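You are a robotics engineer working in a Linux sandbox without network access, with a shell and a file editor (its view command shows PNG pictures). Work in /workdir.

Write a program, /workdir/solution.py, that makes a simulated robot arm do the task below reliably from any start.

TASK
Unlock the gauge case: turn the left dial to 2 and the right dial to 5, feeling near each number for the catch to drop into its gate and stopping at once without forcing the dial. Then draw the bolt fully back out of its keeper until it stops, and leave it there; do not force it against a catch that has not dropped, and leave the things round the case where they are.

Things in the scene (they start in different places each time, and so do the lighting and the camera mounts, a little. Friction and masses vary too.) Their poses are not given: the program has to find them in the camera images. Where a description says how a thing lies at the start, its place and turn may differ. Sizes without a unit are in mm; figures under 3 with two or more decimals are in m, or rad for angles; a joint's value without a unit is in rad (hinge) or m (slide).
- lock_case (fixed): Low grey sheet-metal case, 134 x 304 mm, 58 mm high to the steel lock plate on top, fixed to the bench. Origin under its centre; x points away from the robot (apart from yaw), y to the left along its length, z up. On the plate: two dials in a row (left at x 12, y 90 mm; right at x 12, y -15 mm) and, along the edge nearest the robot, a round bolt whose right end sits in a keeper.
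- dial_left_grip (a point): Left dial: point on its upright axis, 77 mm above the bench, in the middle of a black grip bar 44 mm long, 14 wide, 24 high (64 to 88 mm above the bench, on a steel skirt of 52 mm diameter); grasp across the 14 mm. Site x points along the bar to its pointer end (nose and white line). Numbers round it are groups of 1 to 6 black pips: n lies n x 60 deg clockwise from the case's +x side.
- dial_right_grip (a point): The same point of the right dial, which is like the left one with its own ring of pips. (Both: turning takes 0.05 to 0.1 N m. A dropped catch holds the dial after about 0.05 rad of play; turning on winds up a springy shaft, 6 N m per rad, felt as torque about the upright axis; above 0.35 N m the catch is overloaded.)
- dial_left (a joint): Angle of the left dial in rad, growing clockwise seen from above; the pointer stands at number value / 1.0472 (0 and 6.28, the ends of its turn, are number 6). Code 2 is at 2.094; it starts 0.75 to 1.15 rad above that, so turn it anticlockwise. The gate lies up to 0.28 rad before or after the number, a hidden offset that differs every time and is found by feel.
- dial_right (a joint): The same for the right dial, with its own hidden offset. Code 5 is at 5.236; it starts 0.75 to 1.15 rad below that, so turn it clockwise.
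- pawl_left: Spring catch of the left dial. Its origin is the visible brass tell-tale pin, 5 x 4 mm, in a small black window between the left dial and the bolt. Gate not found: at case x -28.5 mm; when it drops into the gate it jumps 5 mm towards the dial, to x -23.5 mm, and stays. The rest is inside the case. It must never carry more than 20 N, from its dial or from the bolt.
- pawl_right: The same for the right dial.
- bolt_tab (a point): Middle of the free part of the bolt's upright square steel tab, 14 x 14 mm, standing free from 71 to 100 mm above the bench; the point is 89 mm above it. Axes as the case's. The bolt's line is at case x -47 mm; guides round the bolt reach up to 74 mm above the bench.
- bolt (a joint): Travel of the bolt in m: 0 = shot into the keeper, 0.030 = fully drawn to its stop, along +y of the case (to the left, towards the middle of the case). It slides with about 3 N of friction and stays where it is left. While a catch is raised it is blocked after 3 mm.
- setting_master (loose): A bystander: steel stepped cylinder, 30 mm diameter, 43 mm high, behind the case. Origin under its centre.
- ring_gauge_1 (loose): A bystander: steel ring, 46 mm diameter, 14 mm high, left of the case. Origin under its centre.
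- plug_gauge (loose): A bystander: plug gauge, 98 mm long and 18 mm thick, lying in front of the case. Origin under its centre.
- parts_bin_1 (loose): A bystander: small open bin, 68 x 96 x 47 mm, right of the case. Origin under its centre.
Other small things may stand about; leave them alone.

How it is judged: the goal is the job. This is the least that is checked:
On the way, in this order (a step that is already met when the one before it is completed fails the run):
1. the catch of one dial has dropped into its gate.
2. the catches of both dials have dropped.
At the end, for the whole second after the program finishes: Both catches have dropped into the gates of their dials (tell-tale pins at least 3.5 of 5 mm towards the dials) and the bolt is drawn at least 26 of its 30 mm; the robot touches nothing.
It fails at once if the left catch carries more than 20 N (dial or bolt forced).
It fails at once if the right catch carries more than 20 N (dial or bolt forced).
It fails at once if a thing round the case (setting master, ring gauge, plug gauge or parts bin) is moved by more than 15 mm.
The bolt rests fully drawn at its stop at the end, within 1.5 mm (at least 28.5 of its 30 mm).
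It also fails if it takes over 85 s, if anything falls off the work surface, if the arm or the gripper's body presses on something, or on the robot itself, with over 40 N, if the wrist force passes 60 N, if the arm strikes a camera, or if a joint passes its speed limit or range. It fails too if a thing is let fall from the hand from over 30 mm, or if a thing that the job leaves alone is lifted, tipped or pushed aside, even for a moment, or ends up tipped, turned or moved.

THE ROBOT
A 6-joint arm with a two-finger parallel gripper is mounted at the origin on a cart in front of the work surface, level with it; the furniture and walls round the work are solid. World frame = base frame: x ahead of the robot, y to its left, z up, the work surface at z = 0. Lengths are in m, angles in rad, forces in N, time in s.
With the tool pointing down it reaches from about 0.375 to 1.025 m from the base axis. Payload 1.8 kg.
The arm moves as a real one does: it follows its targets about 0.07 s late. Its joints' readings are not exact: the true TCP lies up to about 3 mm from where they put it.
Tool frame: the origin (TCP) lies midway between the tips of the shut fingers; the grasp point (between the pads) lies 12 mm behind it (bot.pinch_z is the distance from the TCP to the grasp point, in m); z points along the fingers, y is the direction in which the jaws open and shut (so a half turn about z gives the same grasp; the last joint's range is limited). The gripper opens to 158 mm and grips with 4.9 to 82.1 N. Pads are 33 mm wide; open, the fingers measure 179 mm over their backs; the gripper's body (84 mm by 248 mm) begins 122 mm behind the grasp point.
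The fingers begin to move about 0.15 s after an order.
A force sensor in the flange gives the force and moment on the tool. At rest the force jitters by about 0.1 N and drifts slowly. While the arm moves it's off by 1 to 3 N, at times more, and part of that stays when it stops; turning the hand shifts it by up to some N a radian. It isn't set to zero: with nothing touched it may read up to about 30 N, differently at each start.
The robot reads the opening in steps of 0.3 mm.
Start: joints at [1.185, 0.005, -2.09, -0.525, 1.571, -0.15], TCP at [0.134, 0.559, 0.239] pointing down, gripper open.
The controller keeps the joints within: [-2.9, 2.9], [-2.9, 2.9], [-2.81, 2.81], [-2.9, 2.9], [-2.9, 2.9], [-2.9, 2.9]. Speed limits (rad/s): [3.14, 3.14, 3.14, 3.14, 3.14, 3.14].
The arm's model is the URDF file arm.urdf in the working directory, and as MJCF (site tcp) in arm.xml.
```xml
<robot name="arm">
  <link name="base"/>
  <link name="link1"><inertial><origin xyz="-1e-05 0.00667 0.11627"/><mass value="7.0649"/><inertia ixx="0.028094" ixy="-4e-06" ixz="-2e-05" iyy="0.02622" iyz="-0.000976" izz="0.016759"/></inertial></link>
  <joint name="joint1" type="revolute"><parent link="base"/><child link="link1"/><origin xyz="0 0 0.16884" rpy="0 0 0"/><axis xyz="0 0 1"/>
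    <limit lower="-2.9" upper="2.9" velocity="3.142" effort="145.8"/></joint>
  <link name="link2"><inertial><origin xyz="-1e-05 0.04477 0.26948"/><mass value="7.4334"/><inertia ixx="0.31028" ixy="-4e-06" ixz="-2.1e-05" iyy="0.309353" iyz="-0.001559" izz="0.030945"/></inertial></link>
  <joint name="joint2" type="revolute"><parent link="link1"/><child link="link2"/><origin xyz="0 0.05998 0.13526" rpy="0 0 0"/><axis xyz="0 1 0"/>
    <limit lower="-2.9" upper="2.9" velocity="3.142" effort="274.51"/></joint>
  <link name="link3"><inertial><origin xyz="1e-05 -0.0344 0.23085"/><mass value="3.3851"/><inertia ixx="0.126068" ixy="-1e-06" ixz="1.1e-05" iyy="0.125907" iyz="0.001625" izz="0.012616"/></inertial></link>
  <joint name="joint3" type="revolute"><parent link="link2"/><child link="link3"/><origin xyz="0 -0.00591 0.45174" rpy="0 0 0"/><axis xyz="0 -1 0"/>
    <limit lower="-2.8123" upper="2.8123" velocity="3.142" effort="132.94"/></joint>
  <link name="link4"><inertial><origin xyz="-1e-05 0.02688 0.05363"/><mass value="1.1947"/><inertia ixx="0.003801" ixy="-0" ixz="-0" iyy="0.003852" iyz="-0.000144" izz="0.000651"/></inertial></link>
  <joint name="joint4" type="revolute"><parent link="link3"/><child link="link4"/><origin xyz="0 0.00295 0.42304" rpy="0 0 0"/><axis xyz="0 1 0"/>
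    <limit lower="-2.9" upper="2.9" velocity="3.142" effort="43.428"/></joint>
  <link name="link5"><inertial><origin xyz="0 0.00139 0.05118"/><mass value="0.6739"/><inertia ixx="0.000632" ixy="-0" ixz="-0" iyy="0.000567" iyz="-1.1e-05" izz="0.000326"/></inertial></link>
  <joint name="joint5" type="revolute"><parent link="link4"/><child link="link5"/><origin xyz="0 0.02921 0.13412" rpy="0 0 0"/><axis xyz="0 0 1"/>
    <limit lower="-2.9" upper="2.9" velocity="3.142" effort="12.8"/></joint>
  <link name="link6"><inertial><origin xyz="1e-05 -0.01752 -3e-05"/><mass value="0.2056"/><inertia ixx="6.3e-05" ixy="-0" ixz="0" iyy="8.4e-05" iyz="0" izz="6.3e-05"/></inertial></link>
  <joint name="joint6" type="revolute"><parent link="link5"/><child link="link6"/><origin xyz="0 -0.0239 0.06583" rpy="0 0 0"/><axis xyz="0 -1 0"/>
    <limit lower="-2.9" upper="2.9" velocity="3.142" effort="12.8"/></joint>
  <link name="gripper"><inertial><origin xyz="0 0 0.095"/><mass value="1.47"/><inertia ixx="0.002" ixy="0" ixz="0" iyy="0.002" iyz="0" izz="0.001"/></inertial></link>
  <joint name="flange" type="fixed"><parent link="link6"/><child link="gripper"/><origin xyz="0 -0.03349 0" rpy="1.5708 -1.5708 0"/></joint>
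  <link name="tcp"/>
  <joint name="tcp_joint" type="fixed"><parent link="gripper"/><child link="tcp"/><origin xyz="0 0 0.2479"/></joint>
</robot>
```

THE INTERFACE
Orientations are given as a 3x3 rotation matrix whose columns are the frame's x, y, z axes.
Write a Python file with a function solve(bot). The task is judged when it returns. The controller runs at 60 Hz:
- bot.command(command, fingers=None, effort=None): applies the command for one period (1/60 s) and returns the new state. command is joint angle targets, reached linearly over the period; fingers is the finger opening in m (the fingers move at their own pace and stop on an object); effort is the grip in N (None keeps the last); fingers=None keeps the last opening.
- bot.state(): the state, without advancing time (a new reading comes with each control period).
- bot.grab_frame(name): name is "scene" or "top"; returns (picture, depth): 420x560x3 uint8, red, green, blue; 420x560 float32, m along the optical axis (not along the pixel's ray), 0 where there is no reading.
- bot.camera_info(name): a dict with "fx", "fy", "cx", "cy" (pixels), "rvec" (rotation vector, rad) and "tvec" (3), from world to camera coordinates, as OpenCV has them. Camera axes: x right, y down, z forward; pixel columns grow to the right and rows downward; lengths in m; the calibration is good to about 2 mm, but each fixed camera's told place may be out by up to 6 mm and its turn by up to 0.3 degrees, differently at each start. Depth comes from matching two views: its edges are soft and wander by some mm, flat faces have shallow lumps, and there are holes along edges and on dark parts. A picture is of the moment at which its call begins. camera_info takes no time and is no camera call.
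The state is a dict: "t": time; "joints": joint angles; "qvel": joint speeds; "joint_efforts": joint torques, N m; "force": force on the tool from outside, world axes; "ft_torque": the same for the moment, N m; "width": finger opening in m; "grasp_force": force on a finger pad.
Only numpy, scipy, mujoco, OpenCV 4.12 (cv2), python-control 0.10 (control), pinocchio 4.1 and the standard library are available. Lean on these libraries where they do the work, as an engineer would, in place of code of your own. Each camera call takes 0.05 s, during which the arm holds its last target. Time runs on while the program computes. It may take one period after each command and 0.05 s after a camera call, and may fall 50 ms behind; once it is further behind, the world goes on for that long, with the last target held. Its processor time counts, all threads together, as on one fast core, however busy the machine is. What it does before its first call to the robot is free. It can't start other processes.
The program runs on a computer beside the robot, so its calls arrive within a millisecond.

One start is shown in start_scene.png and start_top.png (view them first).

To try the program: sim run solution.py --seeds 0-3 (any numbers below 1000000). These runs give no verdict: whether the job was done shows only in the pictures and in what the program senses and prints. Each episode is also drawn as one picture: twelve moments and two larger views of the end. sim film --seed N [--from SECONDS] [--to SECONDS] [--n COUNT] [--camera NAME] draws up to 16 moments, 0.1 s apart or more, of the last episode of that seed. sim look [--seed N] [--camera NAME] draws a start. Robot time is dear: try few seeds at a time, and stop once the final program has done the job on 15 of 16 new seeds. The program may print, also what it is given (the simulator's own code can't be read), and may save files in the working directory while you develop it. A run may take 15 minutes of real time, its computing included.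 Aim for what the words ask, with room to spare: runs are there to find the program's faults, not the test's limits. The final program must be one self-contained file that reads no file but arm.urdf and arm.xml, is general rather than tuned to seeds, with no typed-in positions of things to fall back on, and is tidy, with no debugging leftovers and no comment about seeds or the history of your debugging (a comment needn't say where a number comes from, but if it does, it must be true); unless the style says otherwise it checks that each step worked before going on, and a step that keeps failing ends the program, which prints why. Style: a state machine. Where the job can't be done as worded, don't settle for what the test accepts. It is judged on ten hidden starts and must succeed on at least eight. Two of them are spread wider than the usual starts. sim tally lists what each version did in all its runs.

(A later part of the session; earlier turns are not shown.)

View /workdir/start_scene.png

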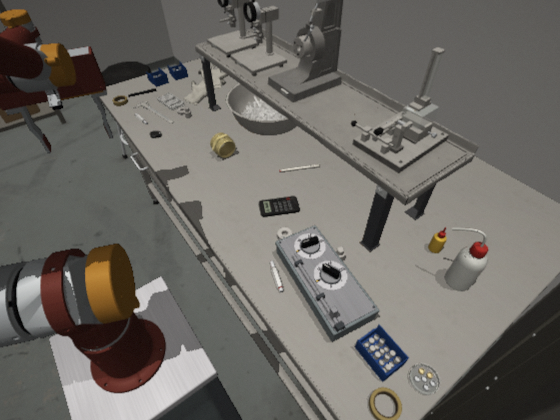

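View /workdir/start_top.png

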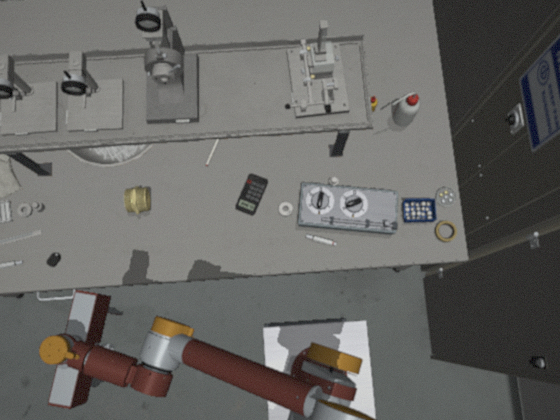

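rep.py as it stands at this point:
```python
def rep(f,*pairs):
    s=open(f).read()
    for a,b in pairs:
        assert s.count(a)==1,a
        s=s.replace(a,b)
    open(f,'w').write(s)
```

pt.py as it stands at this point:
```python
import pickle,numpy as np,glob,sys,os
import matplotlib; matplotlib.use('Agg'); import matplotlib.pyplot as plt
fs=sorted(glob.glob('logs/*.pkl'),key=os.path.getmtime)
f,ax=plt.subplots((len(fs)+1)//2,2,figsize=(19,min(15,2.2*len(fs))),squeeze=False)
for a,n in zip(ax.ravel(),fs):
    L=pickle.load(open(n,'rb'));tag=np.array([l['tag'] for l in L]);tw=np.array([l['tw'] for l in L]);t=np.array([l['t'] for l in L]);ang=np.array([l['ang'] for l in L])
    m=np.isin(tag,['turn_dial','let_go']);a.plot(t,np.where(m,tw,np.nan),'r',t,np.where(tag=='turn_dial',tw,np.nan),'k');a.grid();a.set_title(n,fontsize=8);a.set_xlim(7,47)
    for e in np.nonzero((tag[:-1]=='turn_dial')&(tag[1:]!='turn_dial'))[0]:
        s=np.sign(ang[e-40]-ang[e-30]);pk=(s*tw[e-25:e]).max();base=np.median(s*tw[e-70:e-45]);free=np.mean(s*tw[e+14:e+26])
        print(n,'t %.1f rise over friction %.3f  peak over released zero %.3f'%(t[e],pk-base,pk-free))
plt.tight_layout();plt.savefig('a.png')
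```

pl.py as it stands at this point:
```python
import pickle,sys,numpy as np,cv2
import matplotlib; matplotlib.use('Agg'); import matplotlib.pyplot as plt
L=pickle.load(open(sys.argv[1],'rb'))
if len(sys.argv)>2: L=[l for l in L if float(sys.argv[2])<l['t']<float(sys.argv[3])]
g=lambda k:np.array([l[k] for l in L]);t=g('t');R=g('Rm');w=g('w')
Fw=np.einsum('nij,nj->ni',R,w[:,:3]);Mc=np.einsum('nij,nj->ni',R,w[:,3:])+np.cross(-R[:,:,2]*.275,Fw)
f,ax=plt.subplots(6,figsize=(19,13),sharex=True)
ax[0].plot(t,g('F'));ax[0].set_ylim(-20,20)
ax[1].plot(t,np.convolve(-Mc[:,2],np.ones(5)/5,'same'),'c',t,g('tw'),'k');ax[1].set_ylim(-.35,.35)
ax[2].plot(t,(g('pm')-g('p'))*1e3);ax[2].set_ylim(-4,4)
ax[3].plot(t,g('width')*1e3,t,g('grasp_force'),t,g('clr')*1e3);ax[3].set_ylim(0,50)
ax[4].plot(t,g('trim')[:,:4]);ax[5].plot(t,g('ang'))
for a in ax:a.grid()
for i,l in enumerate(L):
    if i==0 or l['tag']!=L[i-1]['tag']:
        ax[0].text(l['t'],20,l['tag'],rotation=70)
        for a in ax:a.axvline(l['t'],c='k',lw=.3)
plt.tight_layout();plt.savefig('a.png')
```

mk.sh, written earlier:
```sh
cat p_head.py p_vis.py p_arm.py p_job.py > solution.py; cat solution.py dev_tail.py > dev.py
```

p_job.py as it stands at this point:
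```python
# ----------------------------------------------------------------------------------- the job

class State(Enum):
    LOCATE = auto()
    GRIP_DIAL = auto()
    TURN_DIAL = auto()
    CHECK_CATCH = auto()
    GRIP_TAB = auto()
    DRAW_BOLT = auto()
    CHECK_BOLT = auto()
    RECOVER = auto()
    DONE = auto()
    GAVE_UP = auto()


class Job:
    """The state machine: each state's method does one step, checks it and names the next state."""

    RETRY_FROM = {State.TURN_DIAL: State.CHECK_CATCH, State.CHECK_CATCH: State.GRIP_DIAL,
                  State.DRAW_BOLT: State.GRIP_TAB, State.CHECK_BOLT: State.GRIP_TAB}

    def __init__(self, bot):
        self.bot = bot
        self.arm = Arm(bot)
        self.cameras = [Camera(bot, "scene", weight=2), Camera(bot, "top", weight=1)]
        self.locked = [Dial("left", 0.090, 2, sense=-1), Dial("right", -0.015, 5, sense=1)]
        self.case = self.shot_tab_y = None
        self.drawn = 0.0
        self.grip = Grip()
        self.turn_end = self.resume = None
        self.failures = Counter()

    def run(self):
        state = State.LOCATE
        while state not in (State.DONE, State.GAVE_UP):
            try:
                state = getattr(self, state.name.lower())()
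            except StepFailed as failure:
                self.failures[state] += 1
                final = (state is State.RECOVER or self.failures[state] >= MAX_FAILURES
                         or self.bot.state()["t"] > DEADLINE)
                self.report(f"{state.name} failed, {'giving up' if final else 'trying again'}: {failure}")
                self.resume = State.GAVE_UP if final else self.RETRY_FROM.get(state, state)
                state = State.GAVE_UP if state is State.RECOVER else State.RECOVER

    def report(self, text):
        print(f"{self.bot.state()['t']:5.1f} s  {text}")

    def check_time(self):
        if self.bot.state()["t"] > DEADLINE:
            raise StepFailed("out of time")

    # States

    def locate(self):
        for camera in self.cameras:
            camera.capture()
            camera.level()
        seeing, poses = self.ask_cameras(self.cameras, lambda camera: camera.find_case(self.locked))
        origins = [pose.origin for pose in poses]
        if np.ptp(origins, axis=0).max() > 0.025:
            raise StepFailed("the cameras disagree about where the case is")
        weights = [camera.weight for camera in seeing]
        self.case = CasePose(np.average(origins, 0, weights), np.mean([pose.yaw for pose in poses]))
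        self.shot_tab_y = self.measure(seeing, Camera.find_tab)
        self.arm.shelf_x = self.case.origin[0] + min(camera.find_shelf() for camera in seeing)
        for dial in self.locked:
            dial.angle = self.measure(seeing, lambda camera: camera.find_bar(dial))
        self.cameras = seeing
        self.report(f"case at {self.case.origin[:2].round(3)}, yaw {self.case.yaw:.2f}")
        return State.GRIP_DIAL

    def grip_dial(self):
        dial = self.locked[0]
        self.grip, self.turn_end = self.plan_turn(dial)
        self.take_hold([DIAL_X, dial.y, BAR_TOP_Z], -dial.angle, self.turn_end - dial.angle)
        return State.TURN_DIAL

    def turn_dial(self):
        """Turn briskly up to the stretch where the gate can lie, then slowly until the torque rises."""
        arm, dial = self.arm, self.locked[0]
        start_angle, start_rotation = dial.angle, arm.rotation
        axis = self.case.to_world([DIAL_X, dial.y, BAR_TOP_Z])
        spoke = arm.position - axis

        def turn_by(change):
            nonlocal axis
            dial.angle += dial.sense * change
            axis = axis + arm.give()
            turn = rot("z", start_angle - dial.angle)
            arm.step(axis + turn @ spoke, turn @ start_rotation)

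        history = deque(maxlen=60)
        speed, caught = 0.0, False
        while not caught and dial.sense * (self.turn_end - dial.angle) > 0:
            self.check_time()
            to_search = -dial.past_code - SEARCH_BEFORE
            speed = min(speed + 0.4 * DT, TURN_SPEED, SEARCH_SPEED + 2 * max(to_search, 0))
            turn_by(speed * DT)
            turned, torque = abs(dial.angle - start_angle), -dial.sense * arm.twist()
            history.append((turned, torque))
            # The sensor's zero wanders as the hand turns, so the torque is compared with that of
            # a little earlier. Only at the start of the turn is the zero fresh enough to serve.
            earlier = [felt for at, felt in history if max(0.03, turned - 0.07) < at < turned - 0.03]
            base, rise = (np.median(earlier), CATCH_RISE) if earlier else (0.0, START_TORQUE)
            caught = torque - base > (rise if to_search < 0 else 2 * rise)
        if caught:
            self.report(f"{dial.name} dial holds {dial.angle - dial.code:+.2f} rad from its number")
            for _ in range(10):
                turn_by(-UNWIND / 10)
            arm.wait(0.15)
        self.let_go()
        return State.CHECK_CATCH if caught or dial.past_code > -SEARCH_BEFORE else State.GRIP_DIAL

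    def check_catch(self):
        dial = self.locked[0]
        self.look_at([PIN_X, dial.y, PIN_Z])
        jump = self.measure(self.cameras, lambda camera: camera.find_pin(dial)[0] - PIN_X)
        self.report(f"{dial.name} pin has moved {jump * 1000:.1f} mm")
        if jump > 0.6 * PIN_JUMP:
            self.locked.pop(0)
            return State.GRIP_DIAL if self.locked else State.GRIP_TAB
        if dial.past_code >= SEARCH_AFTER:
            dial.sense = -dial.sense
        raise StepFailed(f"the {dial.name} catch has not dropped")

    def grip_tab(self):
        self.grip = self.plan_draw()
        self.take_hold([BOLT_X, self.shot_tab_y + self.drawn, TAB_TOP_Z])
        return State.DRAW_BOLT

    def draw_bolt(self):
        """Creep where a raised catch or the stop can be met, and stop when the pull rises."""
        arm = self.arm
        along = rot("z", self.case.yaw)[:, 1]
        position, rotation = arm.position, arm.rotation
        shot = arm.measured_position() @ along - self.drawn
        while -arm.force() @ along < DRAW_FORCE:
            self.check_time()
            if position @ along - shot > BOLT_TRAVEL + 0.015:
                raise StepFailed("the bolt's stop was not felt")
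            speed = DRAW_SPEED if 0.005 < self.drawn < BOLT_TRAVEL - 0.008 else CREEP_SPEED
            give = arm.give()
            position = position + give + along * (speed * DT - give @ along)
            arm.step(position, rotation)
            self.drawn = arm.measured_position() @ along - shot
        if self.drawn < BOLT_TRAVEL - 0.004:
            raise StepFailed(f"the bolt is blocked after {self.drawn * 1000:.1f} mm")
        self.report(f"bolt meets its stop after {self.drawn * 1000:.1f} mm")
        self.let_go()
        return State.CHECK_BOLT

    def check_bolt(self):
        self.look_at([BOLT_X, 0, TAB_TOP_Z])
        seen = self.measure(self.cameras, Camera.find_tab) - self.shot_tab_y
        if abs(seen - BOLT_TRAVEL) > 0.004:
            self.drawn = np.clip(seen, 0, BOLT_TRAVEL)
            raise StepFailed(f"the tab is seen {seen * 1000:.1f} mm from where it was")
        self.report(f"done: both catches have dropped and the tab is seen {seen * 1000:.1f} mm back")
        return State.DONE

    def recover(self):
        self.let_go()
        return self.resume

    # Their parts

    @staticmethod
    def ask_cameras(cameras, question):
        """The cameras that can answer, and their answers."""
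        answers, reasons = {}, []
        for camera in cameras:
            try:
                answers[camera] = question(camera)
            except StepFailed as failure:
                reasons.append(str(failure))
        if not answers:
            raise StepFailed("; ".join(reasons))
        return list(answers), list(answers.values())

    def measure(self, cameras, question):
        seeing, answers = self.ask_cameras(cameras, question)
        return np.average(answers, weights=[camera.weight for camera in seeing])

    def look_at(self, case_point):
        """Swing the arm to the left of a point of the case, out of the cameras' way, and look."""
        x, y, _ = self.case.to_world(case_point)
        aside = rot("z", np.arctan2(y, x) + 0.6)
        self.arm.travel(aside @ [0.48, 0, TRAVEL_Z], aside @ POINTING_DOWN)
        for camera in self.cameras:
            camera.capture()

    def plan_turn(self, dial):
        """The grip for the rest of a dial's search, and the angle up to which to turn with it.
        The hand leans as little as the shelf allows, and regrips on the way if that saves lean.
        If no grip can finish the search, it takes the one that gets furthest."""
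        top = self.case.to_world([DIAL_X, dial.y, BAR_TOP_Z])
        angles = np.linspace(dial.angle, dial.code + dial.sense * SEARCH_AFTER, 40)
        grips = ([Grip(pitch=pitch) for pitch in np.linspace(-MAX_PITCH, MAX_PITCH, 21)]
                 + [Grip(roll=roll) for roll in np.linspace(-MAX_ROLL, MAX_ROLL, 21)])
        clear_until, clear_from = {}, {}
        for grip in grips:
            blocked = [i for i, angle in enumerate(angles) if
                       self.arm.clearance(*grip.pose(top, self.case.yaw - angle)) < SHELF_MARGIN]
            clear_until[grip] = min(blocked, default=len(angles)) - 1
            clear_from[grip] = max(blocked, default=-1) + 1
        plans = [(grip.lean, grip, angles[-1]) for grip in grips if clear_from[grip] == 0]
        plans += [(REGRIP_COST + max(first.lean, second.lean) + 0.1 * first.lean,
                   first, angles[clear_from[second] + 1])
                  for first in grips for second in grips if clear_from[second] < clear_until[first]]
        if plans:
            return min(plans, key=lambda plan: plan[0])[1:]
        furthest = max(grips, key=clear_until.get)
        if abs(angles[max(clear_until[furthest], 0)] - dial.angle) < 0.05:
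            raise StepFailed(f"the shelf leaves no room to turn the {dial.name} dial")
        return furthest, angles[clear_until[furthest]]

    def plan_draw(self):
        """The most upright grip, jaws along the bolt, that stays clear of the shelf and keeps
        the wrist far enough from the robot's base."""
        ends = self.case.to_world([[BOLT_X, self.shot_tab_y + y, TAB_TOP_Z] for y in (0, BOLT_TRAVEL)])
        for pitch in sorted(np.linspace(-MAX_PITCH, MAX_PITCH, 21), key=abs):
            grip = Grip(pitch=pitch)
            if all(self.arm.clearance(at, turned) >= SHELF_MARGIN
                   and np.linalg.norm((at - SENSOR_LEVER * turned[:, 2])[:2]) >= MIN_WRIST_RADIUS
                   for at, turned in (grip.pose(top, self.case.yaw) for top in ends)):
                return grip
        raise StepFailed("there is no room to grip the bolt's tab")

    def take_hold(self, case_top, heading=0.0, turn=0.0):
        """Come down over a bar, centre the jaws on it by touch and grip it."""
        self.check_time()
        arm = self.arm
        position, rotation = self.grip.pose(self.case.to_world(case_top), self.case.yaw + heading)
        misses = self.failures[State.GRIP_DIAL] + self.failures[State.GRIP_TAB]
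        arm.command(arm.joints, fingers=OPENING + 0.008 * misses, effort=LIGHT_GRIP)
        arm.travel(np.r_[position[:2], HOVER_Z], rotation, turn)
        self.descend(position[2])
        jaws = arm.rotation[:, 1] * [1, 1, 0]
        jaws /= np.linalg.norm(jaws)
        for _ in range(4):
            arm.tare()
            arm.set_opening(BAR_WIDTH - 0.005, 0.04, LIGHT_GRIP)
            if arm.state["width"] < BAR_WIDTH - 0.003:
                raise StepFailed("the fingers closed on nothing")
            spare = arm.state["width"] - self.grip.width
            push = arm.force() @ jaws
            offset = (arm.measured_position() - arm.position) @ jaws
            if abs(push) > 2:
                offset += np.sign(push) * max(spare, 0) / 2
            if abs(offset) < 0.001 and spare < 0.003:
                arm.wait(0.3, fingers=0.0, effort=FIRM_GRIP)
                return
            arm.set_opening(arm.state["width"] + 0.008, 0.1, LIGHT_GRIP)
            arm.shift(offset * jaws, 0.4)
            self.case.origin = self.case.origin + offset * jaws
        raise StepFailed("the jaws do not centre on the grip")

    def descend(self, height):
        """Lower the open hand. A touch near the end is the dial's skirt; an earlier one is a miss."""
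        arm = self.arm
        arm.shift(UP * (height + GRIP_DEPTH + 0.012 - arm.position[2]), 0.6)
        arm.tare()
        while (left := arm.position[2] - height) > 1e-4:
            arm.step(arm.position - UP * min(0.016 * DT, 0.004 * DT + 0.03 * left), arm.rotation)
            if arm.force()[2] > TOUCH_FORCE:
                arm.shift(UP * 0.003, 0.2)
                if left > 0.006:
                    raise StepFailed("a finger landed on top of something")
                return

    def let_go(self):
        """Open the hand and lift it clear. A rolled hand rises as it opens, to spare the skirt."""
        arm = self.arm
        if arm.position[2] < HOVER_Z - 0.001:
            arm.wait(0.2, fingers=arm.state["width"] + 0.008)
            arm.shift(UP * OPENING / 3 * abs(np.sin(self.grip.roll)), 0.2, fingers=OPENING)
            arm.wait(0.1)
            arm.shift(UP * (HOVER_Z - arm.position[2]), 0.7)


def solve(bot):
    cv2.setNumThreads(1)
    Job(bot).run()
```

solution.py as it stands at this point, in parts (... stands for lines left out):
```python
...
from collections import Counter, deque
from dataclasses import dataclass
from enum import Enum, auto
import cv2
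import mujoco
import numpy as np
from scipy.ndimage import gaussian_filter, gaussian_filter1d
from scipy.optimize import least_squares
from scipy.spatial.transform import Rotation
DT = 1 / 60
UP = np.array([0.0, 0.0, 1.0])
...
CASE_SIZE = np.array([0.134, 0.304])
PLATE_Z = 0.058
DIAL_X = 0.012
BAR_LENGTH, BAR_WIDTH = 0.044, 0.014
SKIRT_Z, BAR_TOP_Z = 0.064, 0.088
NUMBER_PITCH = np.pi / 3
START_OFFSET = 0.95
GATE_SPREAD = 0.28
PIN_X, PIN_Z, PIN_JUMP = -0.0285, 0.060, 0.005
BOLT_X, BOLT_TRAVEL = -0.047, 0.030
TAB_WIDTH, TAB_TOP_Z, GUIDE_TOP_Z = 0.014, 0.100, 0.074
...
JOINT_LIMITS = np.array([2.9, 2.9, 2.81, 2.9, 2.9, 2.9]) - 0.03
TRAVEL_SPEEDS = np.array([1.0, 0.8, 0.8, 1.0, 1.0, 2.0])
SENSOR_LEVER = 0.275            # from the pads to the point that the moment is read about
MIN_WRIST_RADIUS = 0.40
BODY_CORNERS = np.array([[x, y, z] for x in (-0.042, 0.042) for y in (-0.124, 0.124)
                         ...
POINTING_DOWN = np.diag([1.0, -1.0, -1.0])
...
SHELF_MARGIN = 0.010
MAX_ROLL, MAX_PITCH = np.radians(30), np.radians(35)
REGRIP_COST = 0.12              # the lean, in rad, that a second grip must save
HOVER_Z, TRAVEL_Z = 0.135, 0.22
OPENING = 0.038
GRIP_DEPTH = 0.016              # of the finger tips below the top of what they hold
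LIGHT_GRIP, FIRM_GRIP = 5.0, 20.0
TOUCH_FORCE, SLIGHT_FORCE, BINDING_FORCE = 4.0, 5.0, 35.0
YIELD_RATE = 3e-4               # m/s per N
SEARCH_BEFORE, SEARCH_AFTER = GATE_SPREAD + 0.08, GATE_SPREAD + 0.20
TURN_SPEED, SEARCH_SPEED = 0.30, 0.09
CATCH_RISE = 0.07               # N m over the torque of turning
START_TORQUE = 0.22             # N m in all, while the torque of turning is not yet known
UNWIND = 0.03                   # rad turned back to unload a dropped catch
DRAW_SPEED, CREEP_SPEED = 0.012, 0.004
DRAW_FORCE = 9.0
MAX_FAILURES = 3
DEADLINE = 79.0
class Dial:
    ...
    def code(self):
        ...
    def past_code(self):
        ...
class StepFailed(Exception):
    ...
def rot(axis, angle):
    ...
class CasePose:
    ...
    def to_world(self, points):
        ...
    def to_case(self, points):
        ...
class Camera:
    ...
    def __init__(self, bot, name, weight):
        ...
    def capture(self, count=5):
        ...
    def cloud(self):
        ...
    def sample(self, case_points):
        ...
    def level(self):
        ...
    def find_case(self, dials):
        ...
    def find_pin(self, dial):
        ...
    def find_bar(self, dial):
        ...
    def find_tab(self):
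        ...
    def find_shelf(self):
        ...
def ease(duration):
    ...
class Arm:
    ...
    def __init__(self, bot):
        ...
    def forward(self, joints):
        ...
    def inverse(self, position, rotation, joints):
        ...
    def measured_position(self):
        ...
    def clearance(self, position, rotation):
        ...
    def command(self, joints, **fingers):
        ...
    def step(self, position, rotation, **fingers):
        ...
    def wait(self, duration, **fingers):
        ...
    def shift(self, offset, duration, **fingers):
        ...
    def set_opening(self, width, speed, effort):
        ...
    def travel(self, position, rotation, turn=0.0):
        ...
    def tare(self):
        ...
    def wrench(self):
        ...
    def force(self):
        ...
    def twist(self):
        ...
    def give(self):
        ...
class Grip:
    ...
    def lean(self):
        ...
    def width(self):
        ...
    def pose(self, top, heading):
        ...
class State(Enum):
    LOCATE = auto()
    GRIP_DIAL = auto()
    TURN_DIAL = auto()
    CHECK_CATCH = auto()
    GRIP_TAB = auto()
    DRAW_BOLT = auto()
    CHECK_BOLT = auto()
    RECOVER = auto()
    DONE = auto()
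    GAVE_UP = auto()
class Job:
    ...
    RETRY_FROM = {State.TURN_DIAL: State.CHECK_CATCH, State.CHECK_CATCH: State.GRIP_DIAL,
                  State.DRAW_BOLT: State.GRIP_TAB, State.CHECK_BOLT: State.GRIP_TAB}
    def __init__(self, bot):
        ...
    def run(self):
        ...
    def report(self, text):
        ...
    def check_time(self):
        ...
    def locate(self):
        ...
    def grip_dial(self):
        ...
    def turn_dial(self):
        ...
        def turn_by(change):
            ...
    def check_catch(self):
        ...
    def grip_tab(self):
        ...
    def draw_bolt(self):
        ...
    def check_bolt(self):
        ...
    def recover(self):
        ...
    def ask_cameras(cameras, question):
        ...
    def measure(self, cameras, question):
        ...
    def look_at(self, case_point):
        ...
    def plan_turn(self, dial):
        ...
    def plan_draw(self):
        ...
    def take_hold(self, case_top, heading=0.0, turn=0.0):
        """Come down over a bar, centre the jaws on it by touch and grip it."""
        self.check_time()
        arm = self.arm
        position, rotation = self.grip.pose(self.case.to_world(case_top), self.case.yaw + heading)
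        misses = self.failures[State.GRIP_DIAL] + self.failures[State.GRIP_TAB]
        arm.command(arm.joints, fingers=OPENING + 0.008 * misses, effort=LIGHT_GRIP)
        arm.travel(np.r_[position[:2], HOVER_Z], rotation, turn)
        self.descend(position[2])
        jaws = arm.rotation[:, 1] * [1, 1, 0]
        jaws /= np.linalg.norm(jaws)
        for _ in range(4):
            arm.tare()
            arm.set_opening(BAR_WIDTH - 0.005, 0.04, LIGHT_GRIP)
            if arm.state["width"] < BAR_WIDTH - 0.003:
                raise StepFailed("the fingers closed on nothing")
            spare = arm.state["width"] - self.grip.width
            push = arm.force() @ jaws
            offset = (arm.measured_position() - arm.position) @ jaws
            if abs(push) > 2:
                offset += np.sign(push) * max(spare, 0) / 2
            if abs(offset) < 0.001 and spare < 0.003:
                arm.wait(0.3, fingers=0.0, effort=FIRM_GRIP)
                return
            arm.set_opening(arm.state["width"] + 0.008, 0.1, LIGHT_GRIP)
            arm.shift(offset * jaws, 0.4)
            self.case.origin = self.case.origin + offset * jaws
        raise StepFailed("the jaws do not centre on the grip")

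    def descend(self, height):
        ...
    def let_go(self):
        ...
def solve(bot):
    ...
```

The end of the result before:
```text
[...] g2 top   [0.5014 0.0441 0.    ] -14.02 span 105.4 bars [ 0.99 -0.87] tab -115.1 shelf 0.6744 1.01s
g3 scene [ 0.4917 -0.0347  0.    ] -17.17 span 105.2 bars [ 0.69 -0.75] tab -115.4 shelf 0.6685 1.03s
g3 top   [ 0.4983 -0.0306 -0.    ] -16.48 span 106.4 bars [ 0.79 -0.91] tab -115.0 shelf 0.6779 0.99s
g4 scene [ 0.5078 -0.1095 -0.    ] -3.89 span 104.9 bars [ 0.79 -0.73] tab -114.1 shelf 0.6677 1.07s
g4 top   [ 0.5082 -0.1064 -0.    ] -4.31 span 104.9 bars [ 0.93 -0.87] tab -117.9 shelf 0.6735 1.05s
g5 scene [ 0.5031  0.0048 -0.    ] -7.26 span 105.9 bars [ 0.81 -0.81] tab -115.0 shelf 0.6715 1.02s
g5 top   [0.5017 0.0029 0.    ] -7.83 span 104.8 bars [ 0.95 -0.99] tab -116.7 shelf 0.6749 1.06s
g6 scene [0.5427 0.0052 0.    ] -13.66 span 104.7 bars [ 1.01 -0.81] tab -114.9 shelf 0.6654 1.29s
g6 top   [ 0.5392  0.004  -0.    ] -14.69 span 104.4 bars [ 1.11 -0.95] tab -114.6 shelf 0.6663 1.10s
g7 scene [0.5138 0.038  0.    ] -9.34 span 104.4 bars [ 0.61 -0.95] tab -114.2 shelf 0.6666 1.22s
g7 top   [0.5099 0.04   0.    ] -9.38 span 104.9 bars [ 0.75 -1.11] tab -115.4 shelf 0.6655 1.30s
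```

```bash
cd /workdir; python3 - <<'E'
from rep import rep
rep('p_job.py',('''        for dial in self.locked:
            dial.angle = self.measure(seeing, lambda camera: camera.find_bar(dial))
''','''        highest = max(seeing, key=lambda camera: camera.position[2])
        for dial in self.locked:
            dial.angle = highest.find_bar(dial)
'''))
E
sh mk.sh; rm logs/*; python3 - <<'E'
d=open('/workdir/dev.py').read()
open('/workdir/devA.py','w').write(d.replace('    #HOOK','''    loc=job.locate
    def l2():
        s=loc();arm.shelf_x-=0.015;job.case.origin[2]+=0.003;return s
    job.locate=l2'''))
E
sim run devA.py --seeds 4; python3 pt.py >/dev/null; python3 pl.py logs/542_5.pkl 14 48
```

View /workdir/a.png

```text
seed 4: ran (60.74 s, 2.77 s of it while the program computed)
  peaks (forces smoothed over 0.04 s; joint_speed as a share of its limit): {'wrist_N': 12.91, 'joint_speed': 0.64}
  printed:
          cams ['scene', 'top'] [-114.7 -114.9]
      2.4 s  case at [0.542 0.005], yaw -0.25
          grip roll 0 pitch 7 shift [0. 0. 0.] w 14.0/14.0 z 76.0
          grip roll 30 pitch 0 shift [0. 0. 0.] w 16.1/20.1 z 80.1
     23.4 s  left dial holds +0.04 rad from its number
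          cams ['scene', 'top'] [5.3 4.3]
     27.0 s  left pin has moved 5.0 mm
          grip roll -18 pitch 0 shift [2.3 0.4 0. ] w 15.5/18.3 z 77.9
     40.3 s  right dial holds -0.14 rad from its number
          cams ['scene', 'top'] [4.5 4.5]
     43.9 s  right pin has moved 4.5 mm
          grip roll 0 pitch 0 shift [0. 0. 0.] w 14.0/14.0 z 87.0
     56.0 s  bolt meets its stop after 29.9 mm
          cams ['scene', 'top'] [-84.2 -83.5]
     59.1 s  done: both catches have dropped and the tab is seen 30.8 mm back
        logs/542_5.pkl min clr 7.2 max twist 0.197 max F turn 11.8
seed 4 drawn, picture: /workdir/pics/film_25_4.png
1 run
```

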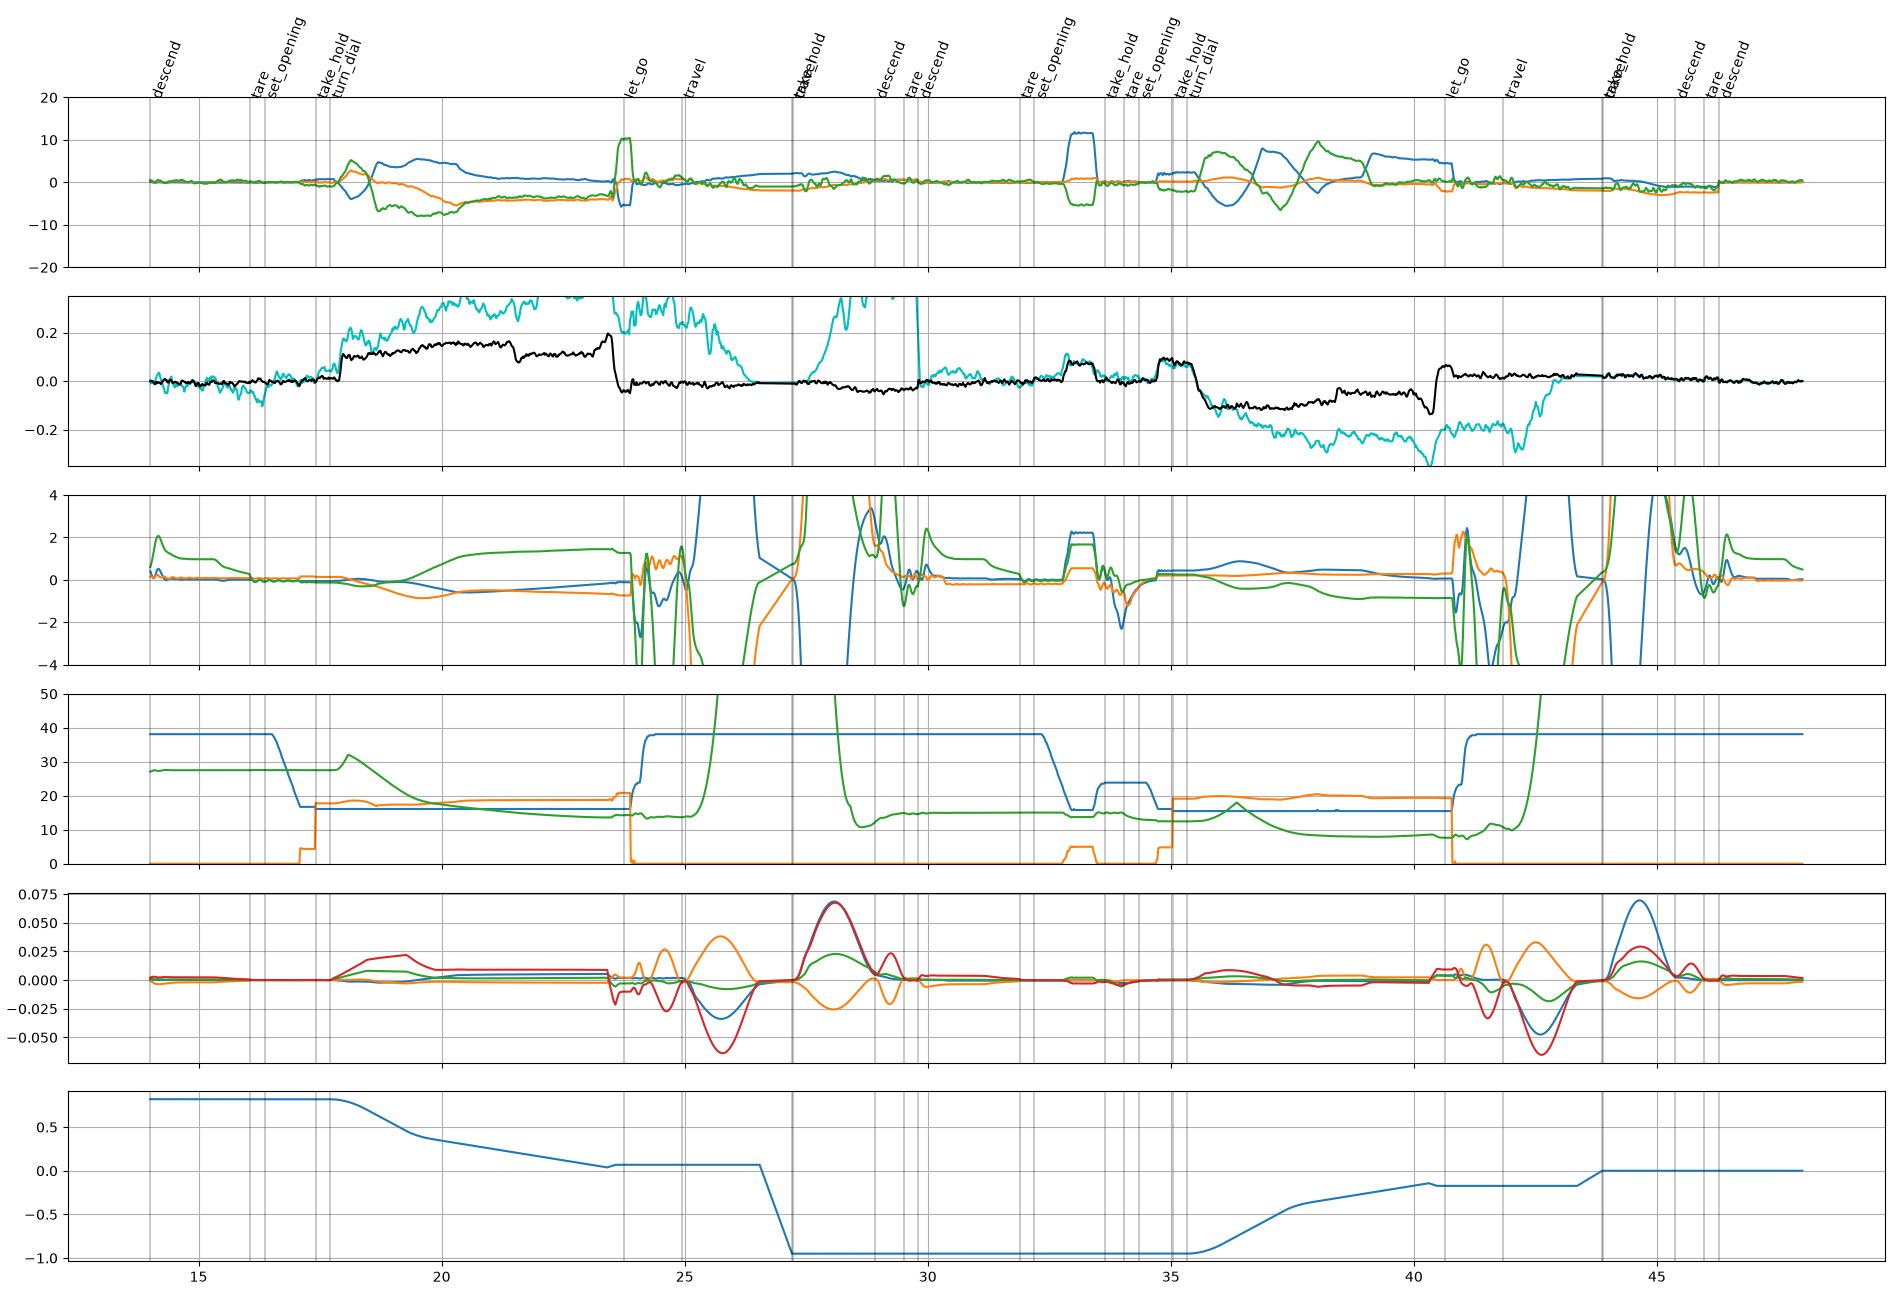

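```bash
cd /workdir; python3 - <<'E'
from rep import rep
rep('p_job.py',('''            self.case.origin = self.case.origin + offset * jaws
''','''            self.case.origin = self.case.origin + offset * jaws
            arm.shelf_x += offset * jaws[0]
'''),('''"""Come down over a bar, centre the jaws on it by touch and grip it."""''','''"""Come down over a bar, centre the jaws on it by touch and grip it.
        The offset that is felt also corrects the places at which the case and the shelf were seen."""'''))
E
sh mk.sh; sim run solution.py --seeds 1000-1007
```

```text
seed 1000: ran (57.18 s, 2.62 s of it while the program computed)
  peaks (forces smoothed over 0.04 s; joint_speed as a share of its limit): {'wrist_N': 17.2, 'joint_speed': 0.65}
  printed:
      2.8 s  case at [ 0.535 -0.068], yaw -0.18
     16.9 s  left dial holds +0.16 rad from its number
     20.2 s  left pin has moved 4.5 mm
     36.4 s  right dial holds +0.20 rad from its number
     39.4 s  right pin has moved 4.9 mm
     52.8 s  bolt meets its stop after 30.0 mm
     55.9 s  done: both catches have dropped and the tab is seen 30.2 mm back
seed 1001: ran (59.64 s, 2.56 s of it while the program computed)
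  peaks (forces smoothed over 0.04 s; joint_speed as a share of its limit): {'wrist_N': 14.38, 'joint_speed': 0.64}
  printed:
      2.4 s  case at [ 0.472 -0.073], yaw 0.21
     18.1 s  left dial holds -0.01 rad from its number
     21.2 s  left pin has moved 4.4 mm
     40.0 s  right dial holds +0.31 rad from its number
     43.8 s  right pin has moved 4.2 mm
     55.0 s  bolt meets its stop after 29.6 mm
     58.3 s  done: both catches have dropped and the tab is seen 28.7 mm back
seed 1002: ran (58.4 s, 2.23 s of it while the program computed)
  peaks (forces smoothed over 0.04 s; joint_speed as a share of its limit): {'wrist_N': 20.52, 'joint_speed': 0.64}
  printed:
      2.4 s  case at [0.522 0.003], yaw -0.06
     17.2 s  left dial holds -0.14 rad from its number
     20.2 s  left pin has moved 5.1 mm
     39.0 s  right dial holds +0.30 rad from its number
     42.1 s  right pin has moved 4.6 mm
     54.0 s  bolt meets its stop after 29.9 mm
     57.1 s  done: both catches have dropped and the tab is seen 28.0 mm back
seed 1003: ran (61.53 s, 3.23 s of it while the program computed)
  peaks (forces smoothed over 0.04 s; joint_speed as a share of its limit): {'wrist_N': 17.88, 'joint_speed': 0.63}
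  printed:
      3.0 s  case at [ 0.516 -0.081], yaw 0.10
     22.1 s  left dial holds -0.32 rad from its number
     25.5 s  left pin has moved 4.1 mm
     41.6 s  right dial holds +0.28 rad from its number
     45.6 s  right pin has moved 4.0 mm
     56.9 s  bolt meets its stop after 30.0 mm
     60.2 s  done: both catches have dropped and the tab is seen 27.5 mm back
seed 1004: ran (54.52 s, 2.2 s of it while the program computed)
  peaks (forces smoothed over 0.04 s; joint_speed as a share of its limit): {'wrist_N': 18.89, 'joint_speed': 0.64}
  printed:
      2.2 s  case at [ 0.488 -0.067], yaw -0.08
     16.8 s  left dial holds -0.02 rad from its number
     19.9 s  left pin has moved 4.0 mm
     34.7 s  right dial holds +0.14 rad from its number
     37.9 s  right pin has moved 4.7 mm
     49.9 s  bolt meets its stop after 30.0 mm
     53.2 s  done: both catches have dropped and the tab is seen 31.6 mm back
seed 1005: ran (54.3 s, 2.62 s of it while the program computed)
  peaks (forces smoothed over 0.04 s; joint_speed as a share of its limit): {'wrist_N': 13.73, 'joint_speed': 0.63}
  printed:
      2.8 s  case at [0.469 0.159], yaw 0.08
     18.8 s  left dial holds -0.10 rad from its number
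     22.0 s  left pin has moved 3.4 mm
     34.6 s  right dial holds -0.07 rad from its number
     37.8 s  right pin has moved 5.0 mm
     49.8 s  bolt meets its stop after 29.9 mm
     53.0 s  done: both catches have dropped and the tab is seen 31.4 mm back
seed 1006: ran (55.38 s, 2.61 s of it while the program computed)
  peaks (forces smoothed over 0.04 s; joint_speed as a share of its limit): {'wrist_N': 20.98, 'joint_speed': 0.64}
  printed:
      2.7 s  case at [ 0.476 -0.061], yaw -0.16
     15.8 s  left dial holds +0.08 rad from its number
     18.9 s  left pin has moved 3.9 mm
     35.2 s  right dial holds +0.11 rad from its number
     38.4 s  right pin has moved 4.3 mm
     50.7 s  bolt meets its stop after 29.9 mm
     54.1 s  done: both catches have dropped and the tab is seen 31.1 mm back
seed 1007: ran (54.23 s, 2.31 s of it while the program computed)
  peaks (forces smoothed over 0.04 s; joint_speed as a share of its limit): {'wrist_N': 12.94, 'joint_speed': 0.53}
  printed:
      2.5 s  case at [0.486 0.196], yaw -0.18
     19.5 s  left dial holds -0.25 rad from its number
     22.7 s  left pin has moved 4.8 mm
     34.8 s  right dial holds -0.18 rad from its number
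     37.9 s  right pin has moved 4.7 mm
     49.8 s  bolt meets its stop after 29.9 mm
     52.9 s  done: both catches have dropped and the tab is seen 31.5 mm back
seed 1000 drawn, picture: /workdir/pics/film_33_1000.png
seed 1001 drawn, picture: /workdir/pics/film_33_1001.png
seed 1002 drawn, picture: /workdir/pics/film_33_1002.png
seed 1003 drawn, picture: /workdir/pics/film_33_1003.png
seed 1004 drawn, picture: /workdir/pics/film_33_1004.png
seed 1005 drawn, picture: /workdir/pics/film_33_1005.png
seed 1006 drawn, picture: /workdir/pics/film_33_1006.png
seed 1007 drawn, picture: /workdir/pics/film_33_1007.png
8 run
```

```bash
cd /workdir; rm logs/*; python3 - <<'E'
d=open('/workdir/dev.py').read()
open('/workdir/devC.py','w').write(d.replace('    #HOOK','''    cb=job.check_bolt
    def probe():
        s=cb();along=rot('z',job.case.yaw)[:,1]
        p,R=job.grip.pose(job.case.to_world([BOLT_X,job.shot_tab_y+.03,TAB_TOP_Z]),job.case.yaw)
        arm.travel(np.r_[p[:2],HOVER_Z],R);job.descend(p[2]);arm.shift(along*.008,.8);arm.tare()
        while -arm.force()@along<7: arm.step(arm.position+along*.002*DT,arm.rotation)
        T=LOG[-150:];e=T[-1]['pm']@along
        print([(round(float(l['pm']@along-e)*1e3,2),round(float(-l['F']@along),1)) for l in T[::6]])
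        arm.shift(-along*.008,.6);job.let_go();return s
    job.check_bolt=probe'''))
E
sim run devC.py --seeds 1003 | tail -9
```

```text
     44.9 s  right pin has moved 4.1 mm
          grip roll 0 pitch 0 shift [0. 0. 0.] w 14.0/14.0 z 84.0
     56.2 s  bolt meets its stop after 30.0 mm
          cams ['scene', 'top'] [-85.9 -89.6]
     59.5 s  done: both catches have dropped and the tab is seen 27.4 mm back
    [(-2.44, 0.0), (-2.25, -0.0), (-2.04, -0.0), (-1.83, 0.0), (-1.71, -0.0), (-1.63, -0.0), (-1.37, -0.0), (-1.18, -0.0), (-0.96, -0.0), (-0.76, -0.0), (-0.55, -0.0), (-0.34, -0.0), (-0.13, -0.0), (-0.07, 0.3), (-0.06, 0.8), (-0.05, 1.4), (-0.05, 2.0), (-0.04, 2.7), (-0.04, 3.4), (-0.03, 4.2), (-0.03, 4.7), (-0.02, 5.4), (-0.02, 5.9), (-0.01, 6.3), (-0.01, 6.7)]
        logs/515_-82.pkl min clr 12.6 max twist 0.321 max F turn 18.2
seed 1003 drawn, picture: /workdir/pics/film_34_1003.png
1 run
```

```bash
cd /workdir; sim run solution.py --seeds 1008-1015; sim tally | tail -25
```

```text
seed 1008: ran (56.63 s, 2.72 s of it while the program computed)
  peaks (forces smoothed over 0.04 s; joint_speed as a share of its limit): {'wrist_N': 16.23, 'joint_speed': 0.64}
  printed:
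      2.6 s  case at [0.518 0.01 ], yaw 0.29
     17.3 s  left dial holds +0.04 rad from its number
     20.4 s  left pin has moved 4.8 mm
     36.7 s  right dial holds +0.35 rad from its number
     40.8 s  right pin has moved 4.0 mm
     52.0 s  bolt meets its stop after 30.0 mm
     55.3 s  done: both catches have dropped and the tab is seen 29.0 mm back
seed 1009: ran (59.52 s, 2.92 s of it while the program computed)
  peaks (forces smoothed over 0.04 s; joint_speed as a share of its limit): {'wrist_N': 17.06, 'joint_speed': 0.64}
  printed:
      2.7 s  case at [0.537 0.033], yaw -0.14
     20.3 s  left dial holds -0.28 rad from its number
     23.8 s  left pin has moved 4.3 mm
     39.5 s  right dial holds +0.01 rad from its number
     42.6 s  right pin has moved 4.7 mm
     54.7 s  bolt meets its stop after 29.9 mm
     58.2 s  done: both catches have dropped and the tab is seen 31.0 mm back
seed 1010: ran (58.68 s, 2.33 s of it while the program computed)
  peaks (forces smoothed over 0.04 s; joint_speed as a share of its limit): {'wrist_N': 15.28, 'joint_speed': 0.64}
  printed:
      2.3 s  case at [0.472 0.109], yaw 0.29
     19.2 s  left dial holds -0.20 rad from its number
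     22.4 s  left pin has moved 4.6 mm
     39.3 s  right dial holds +0.31 rad from its number
     42.4 s  right pin has moved 4.3 mm
     53.9 s  bolt meets its stop after 30.0 mm
     57.4 s  done: both catches have dropped and the tab is seen 30.6 mm back
seed 1011: ran (52.6 s, 2.47 s of it while the program computed)
  peaks (forces smoothed over 0.04 s; joint_speed as a share of its limit): {'wrist_N': 20.41, 'joint_speed': 0.64}
  printed:
      2.6 s  case at [0.499 0.084], yaw -0.25
     15.6 s  left dial holds +0.02 rad from its number
     18.7 s  left pin has moved 4.1 mm
     31.4 s  right dial holds -0.09 rad from its number
     34.6 s  right pin has moved 5.0 mm
     48.1 s  bolt meets its stop after 29.9 mm
     51.3 s  done: both catches have dropped and the tab is seen 31.0 mm back
seed 1012: ran (54.67 s, 2.5 s of it while the program computed)
  peaks (forces smoothed over 0.04 s; joint_speed as a share of its limit): {'wrist_N': 16.88, 'joint_speed': 0.64}
  printed:
      2.7 s  case at [0.496 0.06 ], yaw 0.22
     18.2 s  left dial holds -0.21 rad from its number
     21.3 s  left pin has moved 3.9 mm
     34.9 s  right dial holds -0.10 rad from its number
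     38.6 s  right pin has moved 3.9 mm
     50.2 s  bolt meets its stop after 30.0 mm
     53.4 s  done: both catches have dropped and the tab is seen 31.6 mm back
seed 1013: ran (56.32 s, 2.07 s of it while the program computed)
  peaks (forces smoothed over 0.04 s; joint_speed as a share of its limit): {'wrist_N': 20.84, 'joint_speed': 0.64}
  printed:
      2.3 s  case at [ 0.449 -0.113], yaw -0.03
     17.4 s  left dial holds +0.03 rad from its number
     20.5 s  left pin has moved 4.3 mm
     36.4 s  right dial holds +0.29 rad from its number
     40.4 s  right pin has moved 4.6 mm
     51.8 s  bolt meets its stop after 29.6 mm
     55.0 s  done: both catches have dropped and the tab is seen 29.0 mm back
seed 1014: ran (59.34 s, 2.19 s of it while the program computed)
  peaks (forces smoothed over 0.04 s; joint_speed as a share of its limit): {'wrist_N': 17.26, 'joint_speed': 0.64}
  printed:
      2.4 s  case at [ 0.483 -0.024], yaw 0.33
     20.0 s  left dial holds -0.18 rad from its number
     23.3 s  left pin has moved 6.6 mm
     39.2 s  right dial holds +0.24 rad from its number
     43.0 s  right pin has moved 4.6 mm
     54.9 s  bolt meets its stop after 30.0 mm
     58.0 s  done: both catches have dropped and the tab is seen 29.5 mm back
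seed 1015: ran (51.02 s, 2.18 s of it while the program computed)
  peaks (forces smoothed over 0.04 s; joint_speed as a share of its limit): {'wrist_N': 16.64, 'joint_speed': 0.64}
  printed:
      2.4 s  case at [0.51  0.055], yaw -0.25
     15.9 s  left dial holds +0.03 rad from its number
     18.9 s  left pin has moved 4.4 mm
     31.6 s  right dial holds -0.07 rad from its number
     34.8 s  right pin has moved 4.8 mm
     46.6 s  bolt meets its stop after 29.9 mm
     49.7 s  done: both catches have dropped and the tab is seen 29.1 mm back
seed 1008 drawn, picture: /workdir/pics/film_42_1008.png
seed 1009 drawn, picture: /workdir/pics/film_42_1009.png
seed 1010 drawn, picture: /workdir/pics/film_42_1010.png
seed 1011 drawn, picture: /workdir/pics/film_42_1011.png
seed 1012 drawn, picture: /workdir/pics/film_42_1012.png
seed 1013 drawn, picture: /workdir/pics/film_42_1013.png
seed 1014 drawn, picture: /workdir/pics/film_42_1014.png
seed 1015 drawn, picture: /workdir/pics/film_42_1015.png
8 run
version 1, grab.py: 8 runs, on seeds 0-7; peak wrist force 1 N, highest fall 0 mm, largest shift of a thing to be left alone 0 mm
version 2, e1.py: 1 runs, on seeds 1; peak wrist force 13 N, highest fall 0 mm, largest shift of a thing to be left alone 0 mm
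version 3, dev.py: 1 runs, on seeds 1; peak wrist force 8 N, highest fall 0 mm, largest shift of a thing to be left alone 0 mm
version 4, dev.py: 2 runs, on seeds 1,3; peak wrist force 24 N, highest fall 0 mm, largest shift of a thing to be left alone 0 mm
version 5, dev.py: 3 runs, on seeds 1,4,6; peak wrist force 18 N, highest fall 0 mm, largest shift of a thing to be left alone 0 mm
version 6, dev.py: 1 runs, on seeds 4; peak wrist force 18 N, highest fall 0 mm, largest shift of a thing to be left alone 0 mm
version 7, dev.py: 6 runs, on seeds 10-15; peak wrist force 20 N, highest fall 0 mm, largest shift of a thing to be left alone 0 mm
version 8, devA.py: 1 runs, on seeds 4; peak wrist force 14 N, highest fall 0 mm, largest shift of a thing to be left alone 0 mm
version 9, devB.py: 1 runs, on seeds 3; peak wrist force 19 N, highest fall 0 mm, largest shift of a thing to be left alone 0 mm
version 10, devA.py: 1 runs, on seeds 4; peak wrist force 13 N, highest fall 0 mm, largest shift of a thing to be left alone 0 mm
version 11, solution.py as it stands: 16 runs, on seeds 1000-1015; peak wrist force 21 N, highest fall 0 mm, largest shift of a thing to be left alone 0 mm
version 12, devC.py: 1 runs, on seeds 1003; peak wrist force 18 N, highest fall 0 mm, largest shift of a thing to be left alone 0 mm
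```

View /workdir/pics/film_42_1013.png

```bash
cd /workdir; mkdir -p scratch; mv p_*.py t_*.py dev*.py e1*.py v.py v2.py v3.py an.py pl.py pt.py rep.py grab.py mk.sh log.pkl a.png b.png o_*.png data logs scratch/; rm -rf __pycache__; ls; grep -n -i "seed\|pickle\|open(" solution.py; sim tally | grep "as it stands"
```

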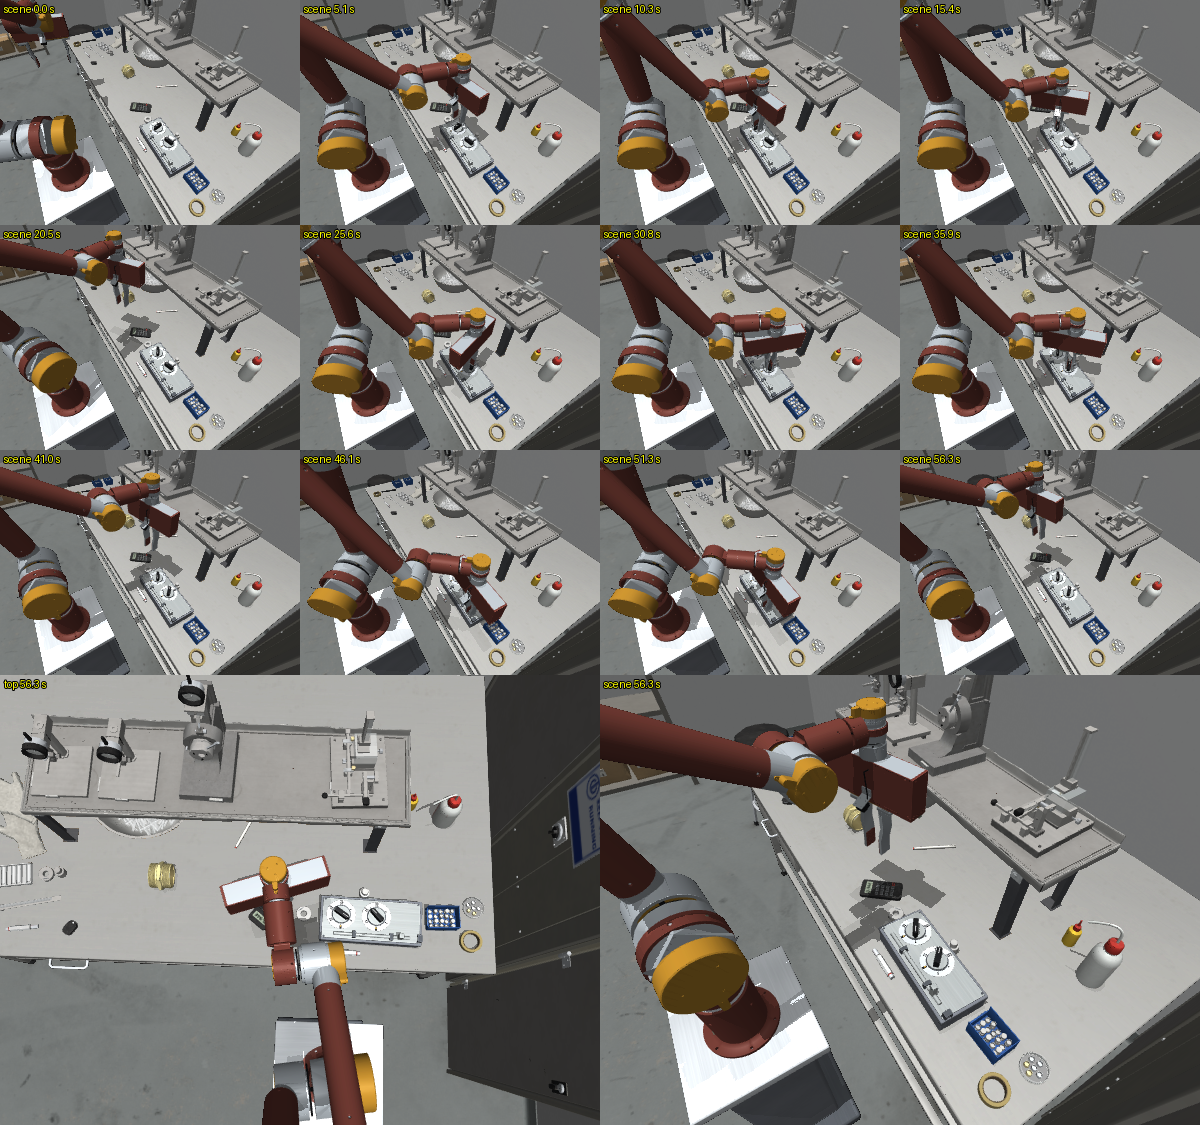

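```text
arm.urdf
arm.xml
pics
scratch
solution.py
start_scene.png
start_top.png
version 11, solution.py as it stands: 16 runs, on seeds 1000-1015; peak wrist force 21 N, highest fall 0 mm, largest shift of a thing to be left alone 0 mm
```

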